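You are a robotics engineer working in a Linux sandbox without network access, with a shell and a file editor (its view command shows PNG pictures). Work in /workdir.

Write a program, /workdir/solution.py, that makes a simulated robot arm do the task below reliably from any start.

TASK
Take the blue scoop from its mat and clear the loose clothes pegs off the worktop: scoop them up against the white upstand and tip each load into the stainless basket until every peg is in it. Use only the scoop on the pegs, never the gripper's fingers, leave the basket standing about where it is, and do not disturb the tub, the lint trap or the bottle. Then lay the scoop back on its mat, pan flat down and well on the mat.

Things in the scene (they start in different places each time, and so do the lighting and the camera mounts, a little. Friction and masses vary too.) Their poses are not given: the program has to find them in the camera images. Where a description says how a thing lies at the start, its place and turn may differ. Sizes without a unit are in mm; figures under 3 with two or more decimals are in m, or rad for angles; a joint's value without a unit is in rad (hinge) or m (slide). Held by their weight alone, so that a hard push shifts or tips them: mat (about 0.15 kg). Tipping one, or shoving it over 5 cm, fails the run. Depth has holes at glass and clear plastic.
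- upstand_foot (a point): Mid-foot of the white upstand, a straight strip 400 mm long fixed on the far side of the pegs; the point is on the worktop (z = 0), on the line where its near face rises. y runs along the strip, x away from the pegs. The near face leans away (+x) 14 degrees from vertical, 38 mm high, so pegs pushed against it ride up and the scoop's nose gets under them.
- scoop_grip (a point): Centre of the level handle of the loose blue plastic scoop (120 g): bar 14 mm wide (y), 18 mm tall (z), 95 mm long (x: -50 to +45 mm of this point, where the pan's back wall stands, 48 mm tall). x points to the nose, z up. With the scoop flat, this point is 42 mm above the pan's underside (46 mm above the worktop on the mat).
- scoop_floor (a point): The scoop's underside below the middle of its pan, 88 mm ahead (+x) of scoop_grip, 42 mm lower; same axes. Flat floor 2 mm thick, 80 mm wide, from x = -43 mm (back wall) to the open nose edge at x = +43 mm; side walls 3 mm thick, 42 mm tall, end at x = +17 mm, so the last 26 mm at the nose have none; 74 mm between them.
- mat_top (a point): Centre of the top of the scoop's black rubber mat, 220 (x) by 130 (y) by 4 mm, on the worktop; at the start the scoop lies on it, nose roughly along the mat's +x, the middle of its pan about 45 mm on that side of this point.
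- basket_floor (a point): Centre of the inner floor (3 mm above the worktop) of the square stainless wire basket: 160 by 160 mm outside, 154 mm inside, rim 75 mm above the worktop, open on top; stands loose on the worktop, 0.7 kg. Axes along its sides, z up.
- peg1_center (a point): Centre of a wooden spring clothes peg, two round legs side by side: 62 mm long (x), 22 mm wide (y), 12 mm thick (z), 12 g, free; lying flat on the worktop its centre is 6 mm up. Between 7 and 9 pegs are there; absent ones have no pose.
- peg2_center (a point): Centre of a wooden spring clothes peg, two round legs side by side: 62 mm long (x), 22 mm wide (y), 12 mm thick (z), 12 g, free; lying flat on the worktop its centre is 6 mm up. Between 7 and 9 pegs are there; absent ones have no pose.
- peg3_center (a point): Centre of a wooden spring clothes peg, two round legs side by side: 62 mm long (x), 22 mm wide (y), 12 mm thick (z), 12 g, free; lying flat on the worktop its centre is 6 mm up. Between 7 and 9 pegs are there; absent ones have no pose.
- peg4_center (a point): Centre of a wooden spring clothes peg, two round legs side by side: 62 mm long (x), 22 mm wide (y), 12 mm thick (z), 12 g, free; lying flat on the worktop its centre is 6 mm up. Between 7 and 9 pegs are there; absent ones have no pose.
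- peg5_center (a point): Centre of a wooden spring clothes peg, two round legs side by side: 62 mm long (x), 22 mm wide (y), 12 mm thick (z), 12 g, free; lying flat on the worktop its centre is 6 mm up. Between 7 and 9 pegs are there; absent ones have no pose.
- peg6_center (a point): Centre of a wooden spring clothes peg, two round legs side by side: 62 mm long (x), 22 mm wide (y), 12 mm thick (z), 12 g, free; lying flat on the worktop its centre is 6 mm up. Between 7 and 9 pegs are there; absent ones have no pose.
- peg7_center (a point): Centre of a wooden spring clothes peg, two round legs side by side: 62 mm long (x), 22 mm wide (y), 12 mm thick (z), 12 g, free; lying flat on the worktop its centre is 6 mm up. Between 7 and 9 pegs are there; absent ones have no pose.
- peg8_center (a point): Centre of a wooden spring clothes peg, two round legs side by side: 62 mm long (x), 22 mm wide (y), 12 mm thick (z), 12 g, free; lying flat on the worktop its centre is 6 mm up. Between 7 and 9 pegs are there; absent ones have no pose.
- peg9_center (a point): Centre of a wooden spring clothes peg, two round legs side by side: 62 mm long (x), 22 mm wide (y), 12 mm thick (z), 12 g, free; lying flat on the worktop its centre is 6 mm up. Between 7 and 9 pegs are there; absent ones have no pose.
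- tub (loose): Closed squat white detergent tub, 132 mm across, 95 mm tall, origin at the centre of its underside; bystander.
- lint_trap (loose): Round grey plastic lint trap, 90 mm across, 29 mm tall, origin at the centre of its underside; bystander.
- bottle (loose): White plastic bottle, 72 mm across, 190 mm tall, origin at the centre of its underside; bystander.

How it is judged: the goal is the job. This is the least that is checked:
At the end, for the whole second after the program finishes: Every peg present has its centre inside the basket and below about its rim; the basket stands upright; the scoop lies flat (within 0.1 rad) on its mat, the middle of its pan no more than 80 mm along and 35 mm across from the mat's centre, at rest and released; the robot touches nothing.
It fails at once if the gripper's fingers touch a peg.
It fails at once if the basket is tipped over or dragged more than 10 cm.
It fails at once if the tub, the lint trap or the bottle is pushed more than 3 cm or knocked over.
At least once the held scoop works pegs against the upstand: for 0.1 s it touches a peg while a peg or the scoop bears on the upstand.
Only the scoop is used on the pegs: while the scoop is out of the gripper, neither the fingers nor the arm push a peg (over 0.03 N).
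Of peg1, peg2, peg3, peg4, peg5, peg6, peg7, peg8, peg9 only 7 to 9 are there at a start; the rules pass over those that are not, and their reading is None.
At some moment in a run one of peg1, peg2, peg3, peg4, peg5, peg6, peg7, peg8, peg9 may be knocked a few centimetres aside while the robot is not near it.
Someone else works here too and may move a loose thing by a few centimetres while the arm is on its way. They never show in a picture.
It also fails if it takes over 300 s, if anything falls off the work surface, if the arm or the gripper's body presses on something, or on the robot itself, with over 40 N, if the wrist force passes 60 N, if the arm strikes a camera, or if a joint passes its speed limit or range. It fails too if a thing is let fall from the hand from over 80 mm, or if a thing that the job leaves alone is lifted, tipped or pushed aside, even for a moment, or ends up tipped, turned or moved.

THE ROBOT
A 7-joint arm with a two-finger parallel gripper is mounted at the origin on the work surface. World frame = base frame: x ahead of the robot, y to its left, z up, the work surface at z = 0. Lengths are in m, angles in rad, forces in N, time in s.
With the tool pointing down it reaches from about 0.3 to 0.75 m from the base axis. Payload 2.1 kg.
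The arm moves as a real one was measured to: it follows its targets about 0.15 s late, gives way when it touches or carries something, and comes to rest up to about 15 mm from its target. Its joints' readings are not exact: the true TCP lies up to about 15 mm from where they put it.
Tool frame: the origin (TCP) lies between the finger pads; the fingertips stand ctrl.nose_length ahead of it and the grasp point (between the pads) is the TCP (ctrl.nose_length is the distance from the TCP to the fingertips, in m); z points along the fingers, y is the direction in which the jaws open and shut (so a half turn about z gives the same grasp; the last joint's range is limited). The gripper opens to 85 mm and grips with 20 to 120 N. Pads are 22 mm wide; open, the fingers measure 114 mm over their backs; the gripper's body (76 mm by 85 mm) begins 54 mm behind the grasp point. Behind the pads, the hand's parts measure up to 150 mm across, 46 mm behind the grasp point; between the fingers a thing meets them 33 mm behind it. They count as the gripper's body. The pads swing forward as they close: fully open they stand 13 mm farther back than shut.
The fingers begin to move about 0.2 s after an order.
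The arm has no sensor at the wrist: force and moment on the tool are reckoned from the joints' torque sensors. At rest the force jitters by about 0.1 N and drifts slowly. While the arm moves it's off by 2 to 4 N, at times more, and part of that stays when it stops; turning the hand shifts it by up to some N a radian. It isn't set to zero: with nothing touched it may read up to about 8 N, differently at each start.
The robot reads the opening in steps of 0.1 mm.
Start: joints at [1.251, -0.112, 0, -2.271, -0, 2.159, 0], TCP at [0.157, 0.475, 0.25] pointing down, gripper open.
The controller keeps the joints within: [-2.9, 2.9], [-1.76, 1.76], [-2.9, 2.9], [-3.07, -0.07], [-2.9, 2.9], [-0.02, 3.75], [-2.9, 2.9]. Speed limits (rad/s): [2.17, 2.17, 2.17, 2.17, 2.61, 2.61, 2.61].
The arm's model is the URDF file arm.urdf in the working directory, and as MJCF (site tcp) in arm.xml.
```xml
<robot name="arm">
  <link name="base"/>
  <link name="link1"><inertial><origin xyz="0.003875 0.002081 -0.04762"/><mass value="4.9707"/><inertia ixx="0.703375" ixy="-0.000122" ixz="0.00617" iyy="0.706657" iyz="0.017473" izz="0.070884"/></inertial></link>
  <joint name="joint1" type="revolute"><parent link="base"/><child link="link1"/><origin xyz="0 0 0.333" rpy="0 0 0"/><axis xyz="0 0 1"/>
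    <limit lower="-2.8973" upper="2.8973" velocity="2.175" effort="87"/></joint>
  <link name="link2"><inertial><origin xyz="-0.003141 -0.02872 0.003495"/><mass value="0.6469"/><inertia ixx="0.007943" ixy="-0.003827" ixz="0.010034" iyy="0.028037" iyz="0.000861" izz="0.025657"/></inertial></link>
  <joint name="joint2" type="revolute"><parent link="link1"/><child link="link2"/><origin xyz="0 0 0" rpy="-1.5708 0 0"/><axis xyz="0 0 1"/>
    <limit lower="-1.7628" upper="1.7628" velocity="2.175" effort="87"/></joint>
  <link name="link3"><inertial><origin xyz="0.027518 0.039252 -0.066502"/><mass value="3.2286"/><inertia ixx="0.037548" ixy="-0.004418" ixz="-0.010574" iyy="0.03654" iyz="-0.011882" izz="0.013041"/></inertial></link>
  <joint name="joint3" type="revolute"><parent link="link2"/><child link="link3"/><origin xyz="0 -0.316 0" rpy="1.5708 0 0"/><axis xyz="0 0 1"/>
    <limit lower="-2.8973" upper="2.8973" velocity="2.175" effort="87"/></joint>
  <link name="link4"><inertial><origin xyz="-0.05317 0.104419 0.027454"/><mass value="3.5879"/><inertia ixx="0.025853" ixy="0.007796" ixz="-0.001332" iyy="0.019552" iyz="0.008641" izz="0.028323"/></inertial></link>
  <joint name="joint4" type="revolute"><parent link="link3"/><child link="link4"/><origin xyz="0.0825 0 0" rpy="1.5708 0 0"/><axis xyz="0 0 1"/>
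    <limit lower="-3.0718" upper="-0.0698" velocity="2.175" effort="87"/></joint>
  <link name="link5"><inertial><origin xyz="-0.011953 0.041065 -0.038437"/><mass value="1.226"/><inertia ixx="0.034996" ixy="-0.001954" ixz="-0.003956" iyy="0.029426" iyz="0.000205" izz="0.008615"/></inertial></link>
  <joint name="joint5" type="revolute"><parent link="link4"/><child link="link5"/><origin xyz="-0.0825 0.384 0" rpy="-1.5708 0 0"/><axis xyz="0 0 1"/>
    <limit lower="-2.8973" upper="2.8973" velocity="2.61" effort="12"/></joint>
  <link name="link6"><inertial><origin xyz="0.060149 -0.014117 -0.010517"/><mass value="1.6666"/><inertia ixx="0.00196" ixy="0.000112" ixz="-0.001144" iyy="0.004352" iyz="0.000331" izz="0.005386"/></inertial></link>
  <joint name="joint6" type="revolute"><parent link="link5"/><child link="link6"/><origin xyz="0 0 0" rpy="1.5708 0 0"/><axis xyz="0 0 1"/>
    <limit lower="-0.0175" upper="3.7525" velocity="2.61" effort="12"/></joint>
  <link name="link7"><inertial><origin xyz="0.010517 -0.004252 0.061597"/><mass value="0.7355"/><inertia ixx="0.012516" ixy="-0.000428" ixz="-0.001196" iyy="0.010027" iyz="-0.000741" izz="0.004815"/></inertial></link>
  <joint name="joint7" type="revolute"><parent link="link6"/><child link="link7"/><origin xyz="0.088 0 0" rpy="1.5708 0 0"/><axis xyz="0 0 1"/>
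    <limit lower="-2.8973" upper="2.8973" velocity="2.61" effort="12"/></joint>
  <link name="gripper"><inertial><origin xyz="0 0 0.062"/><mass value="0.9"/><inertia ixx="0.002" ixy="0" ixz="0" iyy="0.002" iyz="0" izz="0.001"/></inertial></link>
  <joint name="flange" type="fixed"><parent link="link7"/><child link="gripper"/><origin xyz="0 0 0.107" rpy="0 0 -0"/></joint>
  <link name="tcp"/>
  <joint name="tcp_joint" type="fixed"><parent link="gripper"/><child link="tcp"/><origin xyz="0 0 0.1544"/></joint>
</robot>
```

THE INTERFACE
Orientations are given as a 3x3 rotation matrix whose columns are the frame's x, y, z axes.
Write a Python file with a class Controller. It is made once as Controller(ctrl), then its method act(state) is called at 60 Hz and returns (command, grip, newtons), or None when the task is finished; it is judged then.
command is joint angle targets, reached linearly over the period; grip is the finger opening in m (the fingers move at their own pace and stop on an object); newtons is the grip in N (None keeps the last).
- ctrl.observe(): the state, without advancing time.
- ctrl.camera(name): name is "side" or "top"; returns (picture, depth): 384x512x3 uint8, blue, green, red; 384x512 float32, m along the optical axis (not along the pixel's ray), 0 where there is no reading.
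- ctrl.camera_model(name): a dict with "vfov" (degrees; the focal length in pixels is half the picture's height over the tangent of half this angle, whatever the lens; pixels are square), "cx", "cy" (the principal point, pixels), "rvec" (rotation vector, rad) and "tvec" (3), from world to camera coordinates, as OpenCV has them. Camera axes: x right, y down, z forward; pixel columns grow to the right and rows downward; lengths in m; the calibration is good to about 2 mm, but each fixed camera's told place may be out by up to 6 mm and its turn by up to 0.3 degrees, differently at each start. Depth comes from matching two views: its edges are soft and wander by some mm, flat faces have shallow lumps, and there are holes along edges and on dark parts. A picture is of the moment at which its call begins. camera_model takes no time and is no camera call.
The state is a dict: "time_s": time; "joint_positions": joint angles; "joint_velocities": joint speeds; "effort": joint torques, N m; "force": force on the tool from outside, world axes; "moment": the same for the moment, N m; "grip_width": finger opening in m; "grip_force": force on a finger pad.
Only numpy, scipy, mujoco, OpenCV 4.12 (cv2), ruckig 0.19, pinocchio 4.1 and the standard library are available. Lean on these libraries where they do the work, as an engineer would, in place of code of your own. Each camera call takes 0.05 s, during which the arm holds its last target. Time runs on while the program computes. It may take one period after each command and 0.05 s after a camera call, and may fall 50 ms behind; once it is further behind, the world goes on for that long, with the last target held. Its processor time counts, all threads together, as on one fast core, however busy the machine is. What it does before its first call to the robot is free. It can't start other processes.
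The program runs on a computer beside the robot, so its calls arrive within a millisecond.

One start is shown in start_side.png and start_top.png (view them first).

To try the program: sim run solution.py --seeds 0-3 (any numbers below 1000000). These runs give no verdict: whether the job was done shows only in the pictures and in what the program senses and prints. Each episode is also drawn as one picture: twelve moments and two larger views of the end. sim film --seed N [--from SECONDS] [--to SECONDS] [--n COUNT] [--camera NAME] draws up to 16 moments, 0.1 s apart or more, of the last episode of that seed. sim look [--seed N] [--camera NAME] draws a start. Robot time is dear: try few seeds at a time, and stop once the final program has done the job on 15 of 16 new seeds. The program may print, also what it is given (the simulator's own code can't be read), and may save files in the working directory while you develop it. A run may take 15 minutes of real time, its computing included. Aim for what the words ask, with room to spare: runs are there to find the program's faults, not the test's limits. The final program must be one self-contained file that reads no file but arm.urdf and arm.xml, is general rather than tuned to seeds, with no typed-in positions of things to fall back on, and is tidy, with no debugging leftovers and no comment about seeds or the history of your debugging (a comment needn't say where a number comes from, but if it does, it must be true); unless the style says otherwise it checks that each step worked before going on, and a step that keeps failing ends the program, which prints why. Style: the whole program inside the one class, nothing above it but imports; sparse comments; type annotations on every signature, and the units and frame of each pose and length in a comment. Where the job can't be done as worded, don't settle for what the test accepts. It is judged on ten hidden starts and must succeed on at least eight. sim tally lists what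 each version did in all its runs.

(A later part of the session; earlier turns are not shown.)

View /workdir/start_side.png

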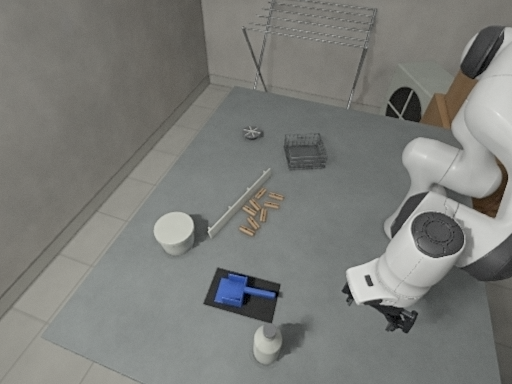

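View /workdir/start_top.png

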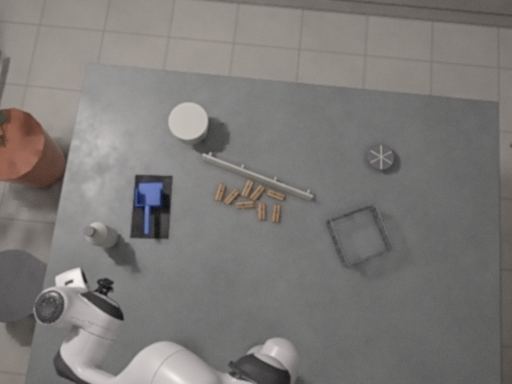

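```bash
cd /workdir; cat > solution.py <<'E'
from typing import Any, Generator

import cv2
import mujoco
import numpy as np
import ruckig
from scipy.optimize import least_squares
from scipy.spatial.transform import Rotation
from scipy.special import expit


class Controller:
    """Scoops clothes pegs against an upstand and tips them into a basket.

    Units are m, rad, N and s throughout; the frame is the world's unless another is named.
    A "pose" is [x, y, z, yaw, pitch, roll] of the nose frame in the world, pitch > 0 being nose down.
    The nose frame has the scoop's axes and its origin under the middle of the nose edge.
    A "spot" is [x, y, yaw] of a thing on the worktop, in the world.
    """

    DT = 1 / 60  # s
    # Scoop floor, side walls, back wall and handle as (low corner, high corner): m, nose frame.
    SCOOP = np.array([
        [[-0.086, -0.040, 0.0], [0.0, 0.040, 0.002]],
        [[-0.086, 0.037, 0.0], [-0.026, 0.040, 0.042]],
        [[-0.086, -0.040, 0.0], [-0.026, -0.037, 0.042]],
        [[-0.088, -0.040, 0.0], [-0.085, 0.040, 0.048]],
        [[-0.181, -0.007, 0.033], [-0.086, 0.007, 0.051]],
    ])
    FINGERS = np.array([[-0.160, -0.035, 0.015], [-0.102, 0.035, 0.080]])  # box, m, nose frame
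    GRIP = np.array([-0.131, 0.0, 0.042])  # m, nose frame
    MAT_TOP = 0.004  # m, world z
    OPEN = 0.085  # m between the pads
    TRAVEL_Z = 0.13  # m, world z of the nose between upstand, basket and mat
    CLEAR_Z = 0.24  # m, world z of the nose at which the hand clears the bottle
    PUSH_PITCH, CARRY_PITCH, TIP_PITCH = 0.12, -0.40, 0.95  # rad
    PRESS, PUSH_LIMIT = 3.5, 14.0  # N on the worktop, N against the upstand
    DEADLINE = 262.0  # s, no new stroke after this

    def __init__(self, ctrl: Any) -> None:
        self.ctrl = ctrl
        cv2.setNumThreads(1)
        self.model = mujoco.MjModel.from_xml_path("arm.xml")
        self.data = mujoco.MjData(self.model)
        self.state = ctrl.observe()
        self.cameras = {name: self.read_camera(name) for name in ("top", "side")}
        self.q = self.state["joint_positions"].copy()  # rad, joint reference
        self.bias = np.zeros(7)  # rad, integral term on the joint targets
        self.opening, self.squeeze = self.OPEN, 40.0
        self.nose_axes = np.diag([1.0, -1.0, -1.0])  # nose frame's axes in the tool frame
        self.nose_point = -self.nose_axes @ self.GRIP  # m, tool frame
        self.shift = np.zeros(3)  # m, world: place as seen minus place by the joint readings
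        self.pose = self.measured_pose()
        self.upstand = self.basket = self.mat = np.zeros(3)  # spots
        self.steps = self.run()

    def act(self, state: dict) -> tuple[np.ndarray, float, float] | None:
        self.state = state
        try:
            return next(self.steps, None)
        except RuntimeError as error:
            print(f"Stopped: {error}")
            return None

    # ---- The job ----

    def run(self) -> Generator:
        scoop = self.survey()
        yield from self.take_scoop(scoop)
        try:
            yield from self.clear_pegs()
        except RuntimeError as error:
            print(f"Giving up on the pegs: {error}")
        yield from self.return_scoop()

    def survey(self) -> np.ndarray:
        """Squares the cameras with the worktop and each other, finds the things, returns the scoop's spot."""
        for view in self.look(4):
            self.level_camera(view)
        views = self.look(4)
        self.upstand = self.find_upstand(views)
        self.align_cameras(views)
        views = self.look(4)
        self.upstand = self.find_upstand(views)
        basket, mat, scoop = self.find_basket(views), self.find_mat(views), self.find_scoop(views)
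        for name, spot in (("basket", basket), ("mat", mat), ("scoop", scoop)):
            if spot is None:
                raise RuntimeError(f"cannot find the {name}")
        self.basket, self.mat = basket, mat
        return scoop

    def take_scoop(self, spot: np.ndarray) -> Generator:
        yield from self.move(self.varied(z=self.CLEAR_Z))
        for _ in range(5):
            yield from self.move(self.pose_at(spot, self.CLEAR_Z))
            yield from self.move(self.pose_at(spot, 0.09))
            seen = self.find_scoop(self.look(2), spot)
            if seen is None:
                yield from self.stand_aside(spot)
                seen = self.find_scoop(self.look(3))
                spot = spot if seen is None else seen
                continue
            spot = seen
            yield from self.move(self.pose_at(spot, 0.06))
            yield from self.hold(0.2)
            if not (yield from self.move(self.pose_at(spot, self.MAT_TOP), 0.2, guard=12.0)):
                continue
            yield from self.hold(0.4)
            self.squeeze = 120.0
            for self.opening in np.linspace(self.OPEN, 0.0, 60):
                yield self.servo(self.pose, gain=0.0)
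            yield from self.hold(0.7, gain=0.0)
            if self.holding():
                self.shift[2] += self.MAT_TOP - self.measured_pose()[2]
                self.pose[2] += self.shift[2]
                yield from self.move(self.varied(z=self.TRAVEL_Z), 0.6)
                return
            self.opening = self.OPEN
            yield from self.hold(1.0)
        yield from self.move(self.varied(z=self.CLEAR_Z))
        raise RuntimeError("cannot grasp the scoop")

    def clear_pegs(self) -> Generator:
        pegs = yield from self.inspect()
        yield from self.calibrate(pegs)
        while len(pegs):
            if self.state["time_s"] > self.DEADLINE:
                raise RuntimeError(f"out of time with {len(pegs)} left on the worktop")
            if not self.holding():
                raise RuntimeError("the scoop has left the gripper")
            yield from self.stroke(self.plan_stroke(pegs))
            yield from self.tip_load()
            pegs = yield from self.inspect()
        print("No peg is left on the worktop.")

    def inspect(self) -> Generator:
        """Returns the spots of the pegs on the worktop."""
        views = self.look(3)
        if self.hidden(views[0]):
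            yield from self.stand_aside(self.upstand)
            views = self.look(3)
        return self.find_pegs(views)

    def stand_aside(self, spot: np.ndarray) -> Generator:
        """Swings the arm out of the top camera's view of a spot."""
        there, here = np.arctan2(spot[1], spot[0]), np.arctan2(self.pose[1], self.pose[0])
        bearing = there + np.copysign(0.8, here - there)
        yield from self.move(self.varied(z=self.CLEAR_Z))
        yield from self.move(np.array([0.55 * np.cos(bearing), 0.55 * np.sin(bearing), self.CLEAR_Z, bearing, 0, 0]))

    def calibrate(self, pegs: np.ndarray) -> Generator:
        back = self.into(self.upstand, pegs[:, :2])[:, 0].min() - 0.07  # m, upstand frame
        spot = np.r_[self.out_of(self.upstand, np.array([back, 0.0])), self.upstand[2]]
        yield from self.move(self.pose_at(spot, self.TRAVEL_Z, self.PUSH_PITCH))
        yield from self.move(self.varied(z=0.025))
        yield from self.touch_down()
        self.sight_scoop()
        yield from self.move(self.varied(z=0.03))

    def sight_scoop(self) -> None:
        self.rebase(np.array([0.0, 0.0, -self.measured_pose()[2]]))
        felt = self.measured_pose()
        seen = self.fit_scoop(self.look(3), felt, held=True)
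        if seen is None:
            raise RuntimeError("cannot see the scoop in the gripper")
        self.rebase(seen[:3] - felt[:3])

    def rebase(self, offset: np.ndarray) -> None:
        """Corrects the believed place of the scoop by an offset (m, world) without moving it."""
        self.shift += offset
        self.pose[:3] += offset

    def plan_stroke(self, pegs: np.ndarray) -> np.ndarray:
        """Returns the spot at which the nose starts its run at the upstand."""
        centres = self.into(self.upstand, pegs[:, :2])  # m, upstand frame, as is all below
        turn = pegs[:, 2] - self.upstand[2]
        half_x = 0.025 * abs(np.cos(turn)) + 0.005 * abs(np.sin(turn)) + 0.006
        half_y = 0.025 * abs(np.sin(turn)) + 0.005 * abs(np.cos(turn)) + 0.006
        lanes = np.arange(-0.18, 0.181, 0.002)
        off = abs(centres[:, 1] - lanes[:, None])
        inside = expit((0.037 - off - half_y) / 0.003)
        outside = expit((off - half_y - 0.040) / 0.003)
        best = np.argmax((inside - 0.7 * (1 - inside - outside)).sum(axis=1))
        met = off[best] - half_y < 0.052
        start = np.array([(centres[:, 0] - half_x)[met].min() - 0.02, lanes[best]])
        return np.r_[self.out_of(self.upstand, start), self.upstand[2]]

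    def touch_down(self) -> Generator:
        """Lowers the scoop until it bears on something; returns the force reading (N, world) in free air."""
        yield from self.hold(0.2)
        readings = [self.state["force"]]
        floor = self.pose[2] - 0.05  # m, world z
        while self.pose[2] > floor:
            yield self.servo(self.varied(z=self.pose[2] - 0.015 * self.DT))
            free = np.median(readings[-40:], axis=0)
            readings.append(self.state["force"])
            if self.state["force"][2] - free[2] > self.PRESS:
                return free
        raise RuntimeError("the scoop meets no surface")

    def stroke(self, start: np.ndarray) -> Generator:
        """Slides the nose from a spot to the upstand and lifts the load along its face."""
        if self.pose[2] > 0.05:
            yield from self.move(self.pose_at(start, self.TRAVEL_Z, self.PUSH_PITCH))
        else:
            yield from self.move(self.pose_at(start, 0.03, self.PUSH_PITCH))
        yield from self.move(self.varied(z=0.012))
        free = yield from self.touch_down()
        ahead = np.array([np.cos(start[2]), np.sin(start[2]), 0.0])
        down = np.array([0.0, 0.0, -1.0])
        speed, stalled = 0.0, 0  # m/s, periods
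        for _ in range(900):
            force = self.state["force"] - free
            gap = -self.into(self.upstand, self.measured_pose()[:2])[0]  # m from nose to foot
            resistance = -force @ ahead
            wanted = min(np.clip(1.5 * gap, 0.02, 0.05), 0.005 * (self.PUSH_LIMIT - resistance))
            speed = min(wanted, speed + 0.2 * self.DT)
            stalled = stalled + 1 if resistance > 0.8 * self.PUSH_LIMIT else 0
            if stalled > (6 if gap < 0.004 else 40) or gap < -0.012:
                break
            yield self.servo(self.pose + np.r_[ahead * speed * self.DT, 0, 0, 0], [(down, self.PRESS - force[2])])
        yield from self.lift_load(ahead, free)

    def lift_load(self, ahead: np.ndarray, free: np.ndarray) -> Generator:
        down = np.array([0.0, 0.0, -1.0])
        for _ in range(30):
            force = self.state["force"] - free
            yield self.servo(self.pose, [(down, 1.0 - force[2]), (ahead, 2.0 + force @ ahead)])
        self.accept_place()
        yield from self.move(self.varied(z=self.pose[2] + 0.03, pitch=-0.22) + np.r_[0.003 * ahead, 0, 0, 0], 0.3)
        yield from self.move(self.varied(z=self.TRAVEL_Z + 0.03, pitch=self.CARRY_PITCH) - np.r_[0.05 * ahead, 0, 0, 0], 0.5)

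    def tip_load(self) -> Generator:
        spot = self.tipping_spot()
        yield from self.move(self.pose_at(spot, self.TRAVEL_Z + 0.03, self.CARRY_PITCH), 0.7)
        seen = self.find_basket(self.look(3), self.basket)
        if seen is not None:
            spot[:2] += seen[:2] - self.basket[:2]
            self.basket = seen
        yield from self.move(self.pose_at(spot, 0.10, 0.0), 0.7)
        yield from self.move(self.pose_at(spot, 0.075, 0.45), 0.5, guard=10.0)
        yield from self.move(self.pose_at(spot, 0.062, self.TIP_PITCH), 0.5, guard=10.0)
        yield from self.hold(0.3)
        yield from self.move(self.varied(z=self.TRAVEL_Z), 0.6)
        yield from self.move(self.varied(pitch=self.PUSH_PITCH))

    def tipping_spot(self) -> np.ndarray:
        """Picks the heading over the basket that suits the arm best."""
        options = []
        bearing = np.arctan2(self.basket[1], self.basket[0])
        for yaw in bearing + self.wrap(self.basket[2] + np.arange(8) * np.pi / 4 - bearing):
            spot = np.r_[self.basket[:2] - 0.015 * np.array([np.cos(yaw), np.sin(yaw)]), yaw]
            path = [self.pose, self.pose_at(spot, self.TRAVEL_Z + 0.03, self.CARRY_PITCH),
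                    self.pose_at(spot, 0.062, self.TIP_PITCH), self.pose_at(spot, self.TRAVEL_Z, self.TIP_PITCH)]
            options.append((self.path_cost(path), spot))
        best = np.argmin([cost for cost, _ in options])
        if np.isinf(options[best][0]):
            raise RuntimeError("the basket is out of reach")
        return options[best][1]

    def return_scoop(self) -> Generator:
        yield from self.move(self.varied(z=max(self.pose[2], self.TRAVEL_Z)))
        for height in (self.pose[2], 0.10):  # m, world z
            yield from self.move(self.pose_at(self.resting_spot(), height))
        seen = self.find_mat(self.look(2), self.mat)
        self.mat = self.mat if seen is None else seen
        yield from self.move(self.pose_at(self.resting_spot(), 0.025))
        yield from self.touch_down()
        self.accept_place()
        for self.opening in np.linspace(0.012, 0.06, 40):
            yield self.servo(self.pose, gain=0.0)
        yield from self.hold(0.5, gain=0.0)
        yield from self.move(self.varied(z=self.CLEAR_Z), 0.6)

    def resting_spot(self) -> np.ndarray:
        """The nose's spot when the scoop lies along the mat, pointing away from the robot."""
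        bearing = np.arctan2(self.mat[1], self.mat[0])
        yaw = bearing + self.wrap(2 * (self.mat[2] - bearing)) / 2
        return np.r_[self.mat[:2] + 0.078 * np.array([np.cos(yaw), np.sin(yaw)]), yaw]

    def holding(self) -> bool:
        return 0.009 < self.state["grip_width"] < 0.019  # m between the pads

    # ---- Geometry ----

    @staticmethod
    def wrap(angle: float | np.ndarray) -> float | np.ndarray:
        return (angle + np.pi) % (2 * np.pi) - np.pi

    @staticmethod
    def into(spot: np.ndarray, points: np.ndarray) -> np.ndarray:
        """World xy (m) to xy (m) in a spot's frame."""
        c, s = np.cos(spot[2]), np.sin(spot[2])
        return (points - spot[:2]) @ np.array([[c, -s], [s, c]])

    @staticmethod
    def out_of(spot: np.ndarray, points: np.ndarray) -> np.ndarray:
        """xy (m) in a spot's frame to world xy (m)."""
        c, s = np.cos(spot[2]), np.sin(spot[2])
        return points @ np.array([[c, s], [-s, c]]) + spot[:2]

    @staticmethod
    def axes(pose: np.ndarray) -> np.ndarray:
        return Rotation.from_euler("ZYX", pose[3:]).as_matrix()

    def pose_at(self, spot: np.ndarray, z: float, pitch: float = 0.0) -> np.ndarray:
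        """The pose at world height z (m) over a spot, its yaw wound so that the last joint turns least."""
        grip = self.out_of(spot, self.GRIP[:2])
        bearing = np.arctan2(grip[1], grip[0])
        return np.array([spot[0], spot[1], z, bearing + self.wrap(spot[2] - bearing), pitch, 0.0])

    def varied(self, **changes: float) -> np.ndarray:
        """The present reference pose with some entries replaced."""
        names = ("x", "y", "z", "yaw", "pitch", "roll")
        return np.array([changes.get(name, value) for name, value in zip(names, self.pose)])

    # ---- Arm ----

    def kinematics(self, q: np.ndarray) -> tuple[np.ndarray, np.ndarray, np.ndarray]:
        """Origin (m), axes and Jacobian of the nose frame, in the world."""
        self.data.qpos[:] = q
        mujoco.mj_kinematics(self.model, self.data)
        mujoco.mj_comPos(self.model, self.data)
        tcp = self.data.site("tcp")
        tool = tcp.xmat.reshape(3, 3)
        point = tcp.xpos + tool @ self.nose_point
        jacobian = np.zeros((6, 7))
        mujoco.mj_jac(self.model, self.data, jacobian[:3], jacobian[3:], point, self.model.body("gripper").id)
        return point + self.shift, tool @ self.nose_axes, jacobian

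    def measured_pose(self) -> np.ndarray:
        point, axes, _ = self.kinematics(self.state["joint_positions"])
        return np.r_[point, Rotation.from_matrix(axes).as_euler("ZYX")]

    def solve(self, pose: np.ndarray, q: np.ndarray) -> np.ndarray | None:
        """Joint angles near q for a pose. The elbow stays upright unless the last joint nears its stop."""
        wanted = self.axes(pose)
        for _ in range(12):
            point, axes, jacobian = self.kinematics(q)
            error = np.r_[pose[:3] - point, cv2.Rodrigues(wanted @ axes.T)[0].ravel()]
            step = jacobian.T @ np.linalg.solve(jacobian @ jacobian.T + 1e-5 * np.eye(6), error)
            swivel = np.linalg.svd(jacobian)[2][-1]
            excess = q[6] - np.clip(q[6], -2.2, 2.2)
            slope = swivel[2] * (q[2] + step[2]) + 4 * swivel[6] * excess ** 3
            curvature = swivel[2] ** 2 + 12 * (swivel[6] * excess) ** 2 + 0.02
            step -= swivel * slope / curvature
            size = abs(step).max()
            q = q + step * min(1.0, 0.3 / max(size, 1e-9))
            if size < 1e-3:
                break
        low, high = self.model.jnt_range.T
        return q if abs(error).max() < 2e-3 and np.all((q > low + 0.06) & (q < high - 0.06)) else None

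    def path_cost(self, path: list[np.ndarray]) -> float:
        """Joint travel (rad) along straight legs between poses, plus a charge for a stretched elbow."""
        q, cost = self.q, 0.0
        for first, last in zip(path, path[1:]):
            for pose in np.linspace(first, last, 7)[1:]:
                reached = self.solve(pose, q)
                if reached is None:
                    return np.inf
                cost += abs(reached - q).max() + max(0.0, reached[3] + 1.1)
                q = reached
        return cost

    def servo(self, pose: np.ndarray, contacts: list[tuple[np.ndarray, float]] | None = None,
              gain: float = 4.0) -> tuple[np.ndarray, float, float]:
        """One period's command. Along each contact (world direction, N lacking) force is tracked, not place."""
        q = self.solve(pose, self.q)
        if q is None:
            raise RuntimeError(f"pose {pose.round(2)} is out of reach")
        rate = gain * (self.q - self.state["joint_positions"])
        if contacts:
            jacobian = self.kinematics(q)[2]
            inverse = np.linalg.pinv(jacobian)[:, :3]
            for direction, lacking in contacts:
                rate += inverse @ direction * (0.004 * lacking - direction @ jacobian[:3] @ rate)
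        self.bias = np.clip(self.bias + rate * self.DT, -0.1, 0.1)
        lead = 0.12 * (q - self.q) / self.DT
        self.q, self.pose = q, pose.copy()
        low, high = self.model.jnt_range.T
        return np.clip(q + lead + self.bias, low + 0.02, high - 0.02), self.opening, self.squeeze

    def accept_place(self) -> None:
        """Moves the reference to where contact has stopped the nose, leaving the joint targets as they are."""
        self.pose[:3] = self.measured_pose()[:3]
        q = self.solve(self.pose, self.q)
        if q is not None:
            self.bias += self.q - q
            self.q = q

    def hold(self, seconds: float, gain: float = 4.0) -> Generator:
        for _ in range(round(seconds / self.DT)):
            yield self.servo(self.pose, gain=gain)

    def move(self, goal: np.ndarray, pace: float = 1.0, guard: float = np.inf) -> Generator:
        """Goes straight to a pose; returns False if the force changes by more than guard (N) on the way."""
        request, path = ruckig.InputParameter(6), ruckig.Trajectory(6)
        request.current_position, request.target_position = self.pose.tolist(), goal.tolist()
        speeds = pace * np.array([0.35, 0.35, 0.3, 1.2, 1.0, 1.0])  # m/s and rad/s
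        request.max_velocity = speeds.tolist()
        request.max_acceleration = (2.5 * speeds).tolist()
        request.max_jerk = (12 * speeds).tolist()
        request.synchronization = ruckig.Synchronization.Phase
        ruckig.Ruckig(6).calculate(request, path)
        free, time = self.state["force"], 0.0
        while time < path.duration:
            time = min(time + self.DT, path.duration)
            yield self.servo(np.array(path.at_time(time)[0]))
            if np.linalg.norm(self.state["force"] - free) > guard:
                return False
        return True

    # ---- Cameras ----

    def read_camera(self, name: str) -> dict:
        told = self.ctrl.camera_model(name)
        rotation = cv2.Rodrigues(np.asarray(told["rvec"], float))[0]  # world to camera
        focal = 192 / np.tan(np.radians(told["vfov"]) / 2)  # pixels
        principal = np.array([told["cx"], told["cy"]])
        pixels = np.stack(np.meshgrid(np.arange(512), np.arange(384)), axis=-1)
        rays = np.dstack([(pixels - principal) / focal, np.ones((384, 512))])
        origin = -rotation.T @ told["tvec"]  # m, world
        return {"rotation": rotation, "origin": origin, "focal": focal, "principal": principal,
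                "rays": rays, "worktop": np.ones(3)}

    def look(self, frames: int) -> list[dict]:
        """The top and side views, each averaged over some frames; colours are relative to the worktop's."""
        views = []
        for name, camera in self.cameras.items():
            pictures, depths = zip(*(self.ctrl.camera(name) for _ in range(frames)))
            count = np.count_nonzero(depths, axis=0)
            depth = np.sum(depths, axis=0) / np.maximum(count, 1)
            points = (camera["rays"] * depth[..., None]) @ camera["rotation"] + camera["origin"]  # m, world
            height = np.where(count > 0, points[..., 2], -1.0).astype(np.float32)
            height = np.where(count > 0, height, np.maximum(cv2.dilate(height, np.ones((3, 3))), 0))
            blue, green, red = cv2.split((np.mean(pictures, axis=0) / camera["worktop"]).astype(np.float32))
            views.append({"camera": camera, "points": points, "valid": count > 0, "height": height,
                          "picture": pictures[0], "light": (blue + green + red) / 3, "blue": blue - red,
                          "wood": (red - blue) / (red + blue + 0.3)})
        return views

    @staticmethod
    def project(camera: dict, points: np.ndarray) -> np.ndarray:
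        """World points (m) to pixels."""
        local = (points - camera["origin"]) @ camera["rotation"].T
        return (local[..., :2] / local[..., 2:] * camera["focal"] + camera["principal"]).astype(np.float32)

    @staticmethod
    def grid(centre: np.ndarray | None, reach: float, cell: float) -> np.ndarray:
        """World xy (m) of square cells (m) within reach (m) of a centre, or over the arm's whole range."""
        low, high = ((0.1, -0.75), (0.92, 0.75)) if centre is None else (centre[:2] - reach, centre[:2] + reach)
        return np.stack(np.mgrid[low[0]:high[0]:cell, low[1]:high[1]:cell], axis=-1)

    def plan_view(self, view: dict, image: np.ndarray, grid: np.ndarray, z: float) -> np.ndarray:
        """Samples an image on a grid at world height z (m)."""
        pixels = self.project(view["camera"], np.dstack([grid, np.full(grid.shape[:2], z)]))
        return cv2.remap(image.astype(np.float32), pixels, None, cv2.INTER_LINEAR)

    def level_camera(self, view: dict) -> None:
        camera, points = view["camera"], view["points"]
        near = view["valid"] & np.all(abs(points - [0.5, 0.0, 0.0]) < [0.35, 0.6, 0.025], axis=-1)
        cloud = points[near][::5]
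        design = np.c_[cloud[:, :2], np.ones(len(cloud))]
        keep = np.ones(len(cloud), bool)
        for _ in range(4):
            plane = np.linalg.lstsq(design[keep], cloud[keep, 2], rcond=None)[0]
            residual = cloud[:, 2] - design @ plane
            keep = abs(residual) < 2.5 * residual[keep].std()
        turn = Rotation.from_rotvec([-plane[1], plane[0], 0.0]).as_matrix()
        camera["origin"][2] = -np.mean((cloud[keep] - camera["origin"]) @ turn[2])
        camera["rotation"] = camera["rotation"] @ turn.T
        camera["worktop"] = view["picture"][near][::5][keep].mean(axis=0)

    def align_cameras(self, views: list[dict]) -> None:
        """Shifts both cameras to agree on where the pegs are."""
        grid = self.grid(self.upstand, 0.26, 0.002)
        middles = []
        for view in views:
            wood = self.plan_view(view, self.peg_cover(view), grid, 0.007) > 0.5
            if not wood.any():
                raise RuntimeError("cannot find the pegs")
            middles.append(grid[wood].mean(axis=0))
        top, side = (self.plan_view(view, self.peg_cover(view), grid, 0.007) for view in views)
        scores = cv2.matchTemplate(side, top[15:-15, 15:-15], cv2.TM_CCORR)
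        offset = 0.002 * (np.array(np.unravel_index(scores.argmax(), scores.shape)) - 15)  # m, world
        views[0]["camera"]["origin"][:2] += offset / 2
        views[1]["camera"]["origin"][:2] -= offset / 2

    # ---- Finding things ----

    def paint(self, grid: np.ndarray, spot: np.ndarray, shape: list[tuple]) -> np.ndarray:
        """Draws rectangles (centre x, half length, half width, weight; m, spot's frame) on a grid."""
        cell = grid[1, 0, 0] - grid[0, 0, 0]
        local = self.into(spot, grid)
        image = np.zeros(grid.shape[:2], np.float32)
        for x, half_x, half_y, weight in shape:
            inset = np.minimum(half_x - abs(local[..., 0] - x), half_y - abs(local[..., 1]))
            image += weight * np.clip(inset / cell + 0.5, 0, 1)
        return image

    def stencils(self, shape: list[tuple], cell: float, yaws: np.ndarray) -> dict[float, np.ndarray]:
        reach = int(max(np.hypot(abs(x) + half_x, half_y) for x, half_x, half_y, _ in shape) / cell) + 1
        patch = cell * np.stack(np.mgrid[-reach:reach + 1, -reach:reach + 1], axis=-1)
        return {yaw: self.paint(patch, np.array([0, 0, yaw]), shape) for yaw in yaws}

    @staticmethod
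    def match(evidence: np.ndarray, grid: np.ndarray, stencils: dict[float, np.ndarray]) -> tuple[np.ndarray, float]:
        """The spot at which a shape fits the evidence best, and its score (1 is perfect)."""
        best = np.zeros(3), -np.inf
        for yaw, stencil in stencils.items():
            scores = cv2.filter2D(evidence.astype(np.float32), -1, stencil, borderType=cv2.BORDER_CONSTANT)
            _, score, _, (column, row) = cv2.minMaxLoc(scores / stencil[stencil > 0].sum())
            if score > best[1]:
                best = np.r_[grid[row, column], yaw], score
        return best

    def find_upstand(self, views: list[dict]) -> np.ndarray:
        """The spot of the upstand's mid-foot, x pointing away from the pegs."""
        grid = self.grid(None, 0.0, 0.005)
        raised = self.plan_view(views[0], abs(views[0]["height"] - 0.035) < 0.015, grid, 0.033)
        shape = [(0, 0.008, 0.2, 2.0), (0, 0.03, 0.22, -1.0)]
        spot, score = self.match(raised, grid, self.stencils(shape, 0.005, np.arange(-1.5, 1.5, 0.04)))
        if score < 0.3:
            raise RuntimeError("cannot find the upstand")
        crest = np.vstack([view["points"][view["valid"] & (abs(view["height"] - 0.036) < 0.012)] for view in views])
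        local = self.into(spot, crest[:, :2])
        local = local[np.all(abs(local) < [0.02, 0.19], axis=1)]
        slope, offset = np.polyfit(local[:, 1], local[:, 0], 1)
        foot = np.array([offset - 0.012, 0.0])  # m, matched frame: the crest lies behind the foot
        return np.r_[self.out_of(spot, foot), spot[2] - np.arctan(slope)]

    def find_basket(self, views: list[dict], near: np.ndarray | None = None) -> np.ndarray | None:
        grid = self.grid(near, 0.2, 0.004)
        evidence = np.zeros(grid.shape[:2])
        for view, weight in zip(views, (0.65, 0.35)):
            rim = np.clip((view["height"] - 0.015) / 0.035, 0, 1) * (view["height"] < 0.085)
            evidence += weight * self.plan_view(view, rim, grid, 0.068)
        shape = [(0, 0.1, 0.1, -0.4), (0, 0.085, 0.085, 1.4), (0, 0.072, 0.072, -1.3), (0, 0.05, 0.05, 0.3)]
        spot, score = self.match(evidence, grid, self.stencils(shape, 0.004, np.arange(0, np.pi / 2, 0.05)))
        return spot if score > 0.2 else None

    def find_mat(self, views: list[dict], near: np.ndarray | None = None) -> np.ndarray | None:
        grid = self.grid(near, 0.2, 0.004)
        evidence = np.zeros(grid.shape[:2])
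        for view in views:
            dark = np.clip((0.62 - view["light"]) / 0.2, -1, 1)
            dark *= (abs(view["height"]) < 0.02) & (view["blue"] < 0.15)
            evidence += self.plan_view(view, dark, grid, self.MAT_TOP) / 2
        stencils = self.stencils([(0, 0.11, 0.065, 1.0)], 0.004, np.arange(0, np.pi, 0.06))
        spot, score = self.match(evidence, grid, stencils)
        return spot if score > 0.15 else None

    def find_scoop(self, views: list[dict], near: np.ndarray | None = None) -> np.ndarray | None:
        """The spot of the nose of the scoop lying on its mat."""
        grid = self.grid(near, 0.25, 0.004)
        blue = [(view["blue"] > 0.2) & (abs(view["height"] - 0.03) < 0.05) for view in views]
        pan, handle = (sum(self.plan_view(view, mask, grid, z) for view, mask in zip(views, blue)) / 2
                       for z in (0.01, 0.048))
        yaws = np.arange(-np.pi, np.pi, 0.12)
        middle = self.match(pan, grid, self.stencils([(0, 0.043, 0.043, 1.0)], 0.004, yaws[:13:3]))[0]
        bar = [(-0.1, 0.04, 0.012, 1.0)]
        around = np.all(abs(grid - middle[:2]) < 0.16, axis=-1)
        crop = np.ix_(around.any(axis=1), around.any(axis=0))
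        fits = [np.sum(handle[crop] * self.paint(grid[crop], np.r_[middle[:2], yaw], bar)) for yaw in yaws]
        middle[2] = yaws[np.argmax(fits)]
        guess = np.r_[self.out_of(middle, np.array([0.043, 0.0])), self.MAT_TOP, middle[2], 0, 0]
        pose = self.fit_scoop(views, guess, held=False)
        return None if pose is None else pose[[0, 1, 3]]

    def outline(self, camera: dict, pose: np.ndarray, boxes: np.ndarray, pixels: np.ndarray) -> np.ndarray:
        """How far (pixels) each pixel lies outside the picture of some boxes (m, nose frame) at a pose."""
        axes, distances = self.axes(pose), []
        picks = np.indices((2, 2, 2)).reshape(3, -1).T
        for low, high in boxes:
            corners = np.where(picks, high, low) @ axes.T + pose[:3]
            hull = cv2.convexHull(self.project(camera, corners))[:, 0]
            edges = np.roll(hull, -1, axis=0) - hull
            normals = edges[:, ::-1] * [1, -1] / np.linalg.norm(edges, axis=1, keepdims=True)
            distances.append((normals @ pixels.T - np.sum(normals * hull, axis=1)[:, None]).max(axis=0))
        return np.min(distances, axis=0)

    def fit_scoop(self, views: list[dict], guess: np.ndarray, held: bool) -> np.ndarray | None:
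        """Adjusts x, y and yaw of a pose until the scoop's outline covers the blue in both views."""
        samples = []
        for view in views:
            camera = view["camera"]
            middle = self.project(camera, guess[:3] + self.axes(guess) @ [-0.08, 0, 0.02]).astype(int)
            pixels = np.clip(np.mgrid[-45:46, -45:46].reshape(2, -1).T + middle, 0, [511, 383])
            blocked = (view["height"] > guess[2] + 0.085) | (view["wood"] > 0.1)
            usable = cv2.dilate(blocked.astype(np.uint8), np.ones((5, 5)))[pixels[:, 1], pixels[:, 0]] == 0
            usable &= self.outline(camera, guess, self.SCOOP, pixels) < 12
            if held:
                usable &= self.outline(camera, guess, self.FINGERS[None], pixels) > 1
            pixels = pixels[usable]
            cover = np.clip(view["blue"] / np.maximum(cv2.dilate(view["blue"], np.ones((5, 5))), 0.3), 0, 1)
            samples.append((camera, pixels, expit(10 * (cover[pixels[:, 1], pixels[:, 0]] - 0.45))))

        def adjusted(change: np.ndarray) -> np.ndarray:
            return guess + [change[0], change[1], 0, 10 * change[2], 0, 0]

        def misfit(values: np.ndarray, blur: float) -> np.ndarray:
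            return np.concatenate([expit(-self.outline(camera, adjusted(values - 1), self.SCOOP, pixels) / blur) - cover
                                   for camera, pixels, cover in samples])

        area = sum(cover.sum() for _, _, cover in samples)  # pixels
        if area < 200:
            return None
        values = np.ones(3)  # centred on 1 because the difference step is relative
        for blur in (1.5, 0.4):
            fit = least_squares(misfit, values, diff_step=3e-4, x_scale=0.01, xtol=3e-5, max_nfev=15, args=(blur,))
            values = fit.x
        return adjusted(values - 1) if 2 * fit.cost < 0.25 * area else None

    @staticmethod
    def peg_cover(view: dict) -> np.ndarray:
        """The share of each pixel that is a peg on or near the worktop."""
        return np.clip((view["wood"] - 0.06) / 0.13, 0, 1) * (abs(view["height"] - 0.015) < 0.04)

    def hidden(self, view: dict) -> bool:
        """Whether the arm hides the strip of worktop before the upstand."""
        strip = self.out_of(self.upstand, np.stack(np.mgrid[-0.18:0.02:0.01, -0.2:0.2:0.01], axis=-1))
        return bool(self.plan_view(view, view["height"] > 0.09, strip, 0.0).sum() > 2)

    def find_pegs(self, views: list[dict]) -> np.ndarray:
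        """The spots of the pegs outside the basket, one to a row."""
        cell, shape = 0.002, [(0, 0.031, 0.011, 1.0)]  # m; m, peg frame
        grid = self.grid(None, 0.0, cell)
        top, side = (self.plan_view(view, self.peg_cover(view), grid, 0.007) for view in views)
        cover = np.where(self.plan_view(views[0], views[0]["height"], grid, 0.007) > 0.055, side, top)
        cover[np.all(abs(self.into(self.basket, grid)) < 0.082, axis=-1)] = 0
        stencils = self.stencils(shape, cell, np.arange(0, np.pi, np.pi / 24))
        count, labels, boxes, _ = cv2.connectedComponentsWithStats((cover > 0.4).astype(np.uint8))
        pegs = []
        for label in range(1, count):
            left, upper, width, height, area = boxes[label]
            if area < 110:
                continue
            crop = np.s_[max(upper - 8, 0):upper + height + 8, max(left - 8, 0):left + width + 8]
            blob, patch = cover[crop] * (labels[crop] == label), grid[crop]
            number = int(np.clip(round(blob.sum() / 350), 1, 9))
            spots, drawn = np.zeros((number, 3)), np.zeros((number, *blob.shape))
            for index in list(range(number)) * (3 if number > 1 else 1):
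                drawn[index] = 0
                spots[index] = self.match(blob * (1 - drawn.max(axis=0)), patch, stencils)[0]
                drawn[index] = self.paint(patch, spots[index], shape)
            pegs.extend(spots)
        return np.reshape(pegs, (-1, 3))
E
cat > off.py <<'E'
import pickle,time,sys,cv2,numpy as np
from solution import Controller
np.set_printoptions(precision=3,suppress=True,linewidth=200)
class F:
    def __init__(s,D):s.D=D;s.i=0
    def observe(s):return s.D['st']
    def camera_model(s,n):return s.D[n+'_m']
    def camera(s,n):s.i+=1;return s.D[n][s.i%len(s.D[n])]
class C(Controller):
    def match(s,e,g,st):
        r=Controller.match(e,g,st)
        if len(st)!=24:print('  m',len(st),round(r[1],2),end='')
        return r
T=[]
for k in range(8):
    c=C(F(pickle.load(open(f'd/s{k}.pkl','rb'))));t=time.time();sc=c.survey();t1=time.time();V=c.look(3);P=c.find_pegs(V)
    print('\n',k,t1-t,time.time()-t1,c.upstand,c.basket,c.mat,sc,len(P),c.pose,c.plan_view(V[0],c.peg_cover(V[0]),c.grid(c.upstand,.25,.002),.007).sum()/len(P))
    g=np.stack(np.mgrid[.3:.8:.001,-.55:.55:.001],-1);v=V[0]
    im=np.dstack([c.plan_view(v,v['picture'][...,i],g,0.003) for i in range(3)]).astype('u1')
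    def rect(sp,x0,x1,h,col):
        p=c.out_of(sp,np.array([[x0,-h],[x1,-h],[x1,h],[x0,h]]));cv2.polylines(im,[((p-[.3,-.55])*1000)[:,::-1].round().astype('i4')],True,col)
    rect(c.upstand,0,.03,.2,(0,0,255));rect(c.basket,-.08,.08,.08,(0,255,0));rect(c.mat,-.11,.11,.065,(0,255,0));rect(sc,-.086,0,.04,(0,255,255));rect(sc,-.18,0,.001,(0,255,255))
    for p in P:rect(p,-.031,.031,.011,(255,0,0))
    T.append(im)
cv2.imwrite('o.png',np.vstack([np.hstack(T[i:i+2]) for i in range(0,8,2)]))
E
python off.py
```

View /workdir/o.png

```text
  m 75 0.79  m 75 0.81  m 32 0.5  m 53 0.45  m 5 0.98
 0 0.8615810871124268 0.17284345626831055 [ 0.696 -0.029 -0.101] [ 0.588 -0.346  1.25 ] [0.616 0.266 0.12 ] [0.689 0.288 0.221] 6 [0.198 0.598 0.207 1.251 0.002 0.   ] 304.34406
  m 75 0.82  m 75 0.82  m 32 0.56  m 53 0.46  m 5 0.99
 1 0.8569493293762207 0.3274369239807129 [ 0.666  0.032 -0.186] [ 0.46  -0.382  1.15 ] [0.396 0.402 3.06 ] [ 0.496  0.387 -0.143] 7 [0.198 0.598 0.207 1.251 0.002 0.   ] 372.75958
  m 75 0.8  m 75 0.83  m 32 0.52  m 53 0.44  m 5 0.99
 2 0.856318473815918 0.18418622016906738 [ 0.7    0.026 -0.098] [ 0.52  -0.438  1.55 ] [0.44  0.226 2.88 ] [0.376 0.253 2.833] 6 [0.198 0.598 0.207 1.251 0.002 0.   ] 453.22046
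  m 75 0.81  m 75 0.82  m 32 0.52  m 53 0.49  m 5 0.99
 3 0.8662018775939941 0.22548365592956543 [ 0.561 -0.066 -0.372] [ 0.384 -0.39   1.35 ] [0.44  0.258 2.94 ] [0.398 0.266 2.913] 5 [0.198 0.598 0.207 1.251 0.002 0.   ] 504.61542
  m 75 0.79  m 75 0.76  m 32 0.41  m 53 0.42  m 5 0.98
 4 0.8261284828186035 0.1160287857055664 [ 0.638 -0.016 -0.488] [ 0.404 -0.306  0.7  ] [0.568 0.342 2.94 ] [ 0.671  0.342 -0.084] 6 [0.198 0.598 0.207 1.251 0.002 0.   ] 299.65192
  m 75 0.84  m 75 0.84  m 32 0.59  m 53 0.45  m 5 0.98
 5 0.8590261936187744 0.20805740356445312 [0.671 0.074 0.1  ] [0.468 0.462 0.45 ] [ 0.576 -0.226  2.88 ] [ 0.681 -0.245 -0.294] 7 [0.198 0.598 0.207 1.251 0.002 0.   ] 326.31937
  m 75 0.8  m 75 0.8  m 32 0.52  m 53 0.49  m 5 0.96
 6 0.7119407653808594 0.13278746604919434 [ 0.705 -0.046  0.119] [0.4   0.382 0.7  ] [ 0.456 -0.426  3.06 ] [ 0.562 -0.437 -0.21 ] 4 [0.198 0.598 0.207 1.251 0.002 0.   ] 419.2226
  m 75 0.74  m 75 0.73  m 32 0.57  m 53 0.51  m 5 0.99
 7 0.7410531044006348 0.10413336753845215 [ 0.672  0.076 -0.124] [0.44  0.398 1.5  ] [ 0.46  -0.318  0.24 ] [ 0.454 -0.264  1.82 ] 6 [0.198 0.598 0.207 1.251 0.002 0.   ] 320.01666
```

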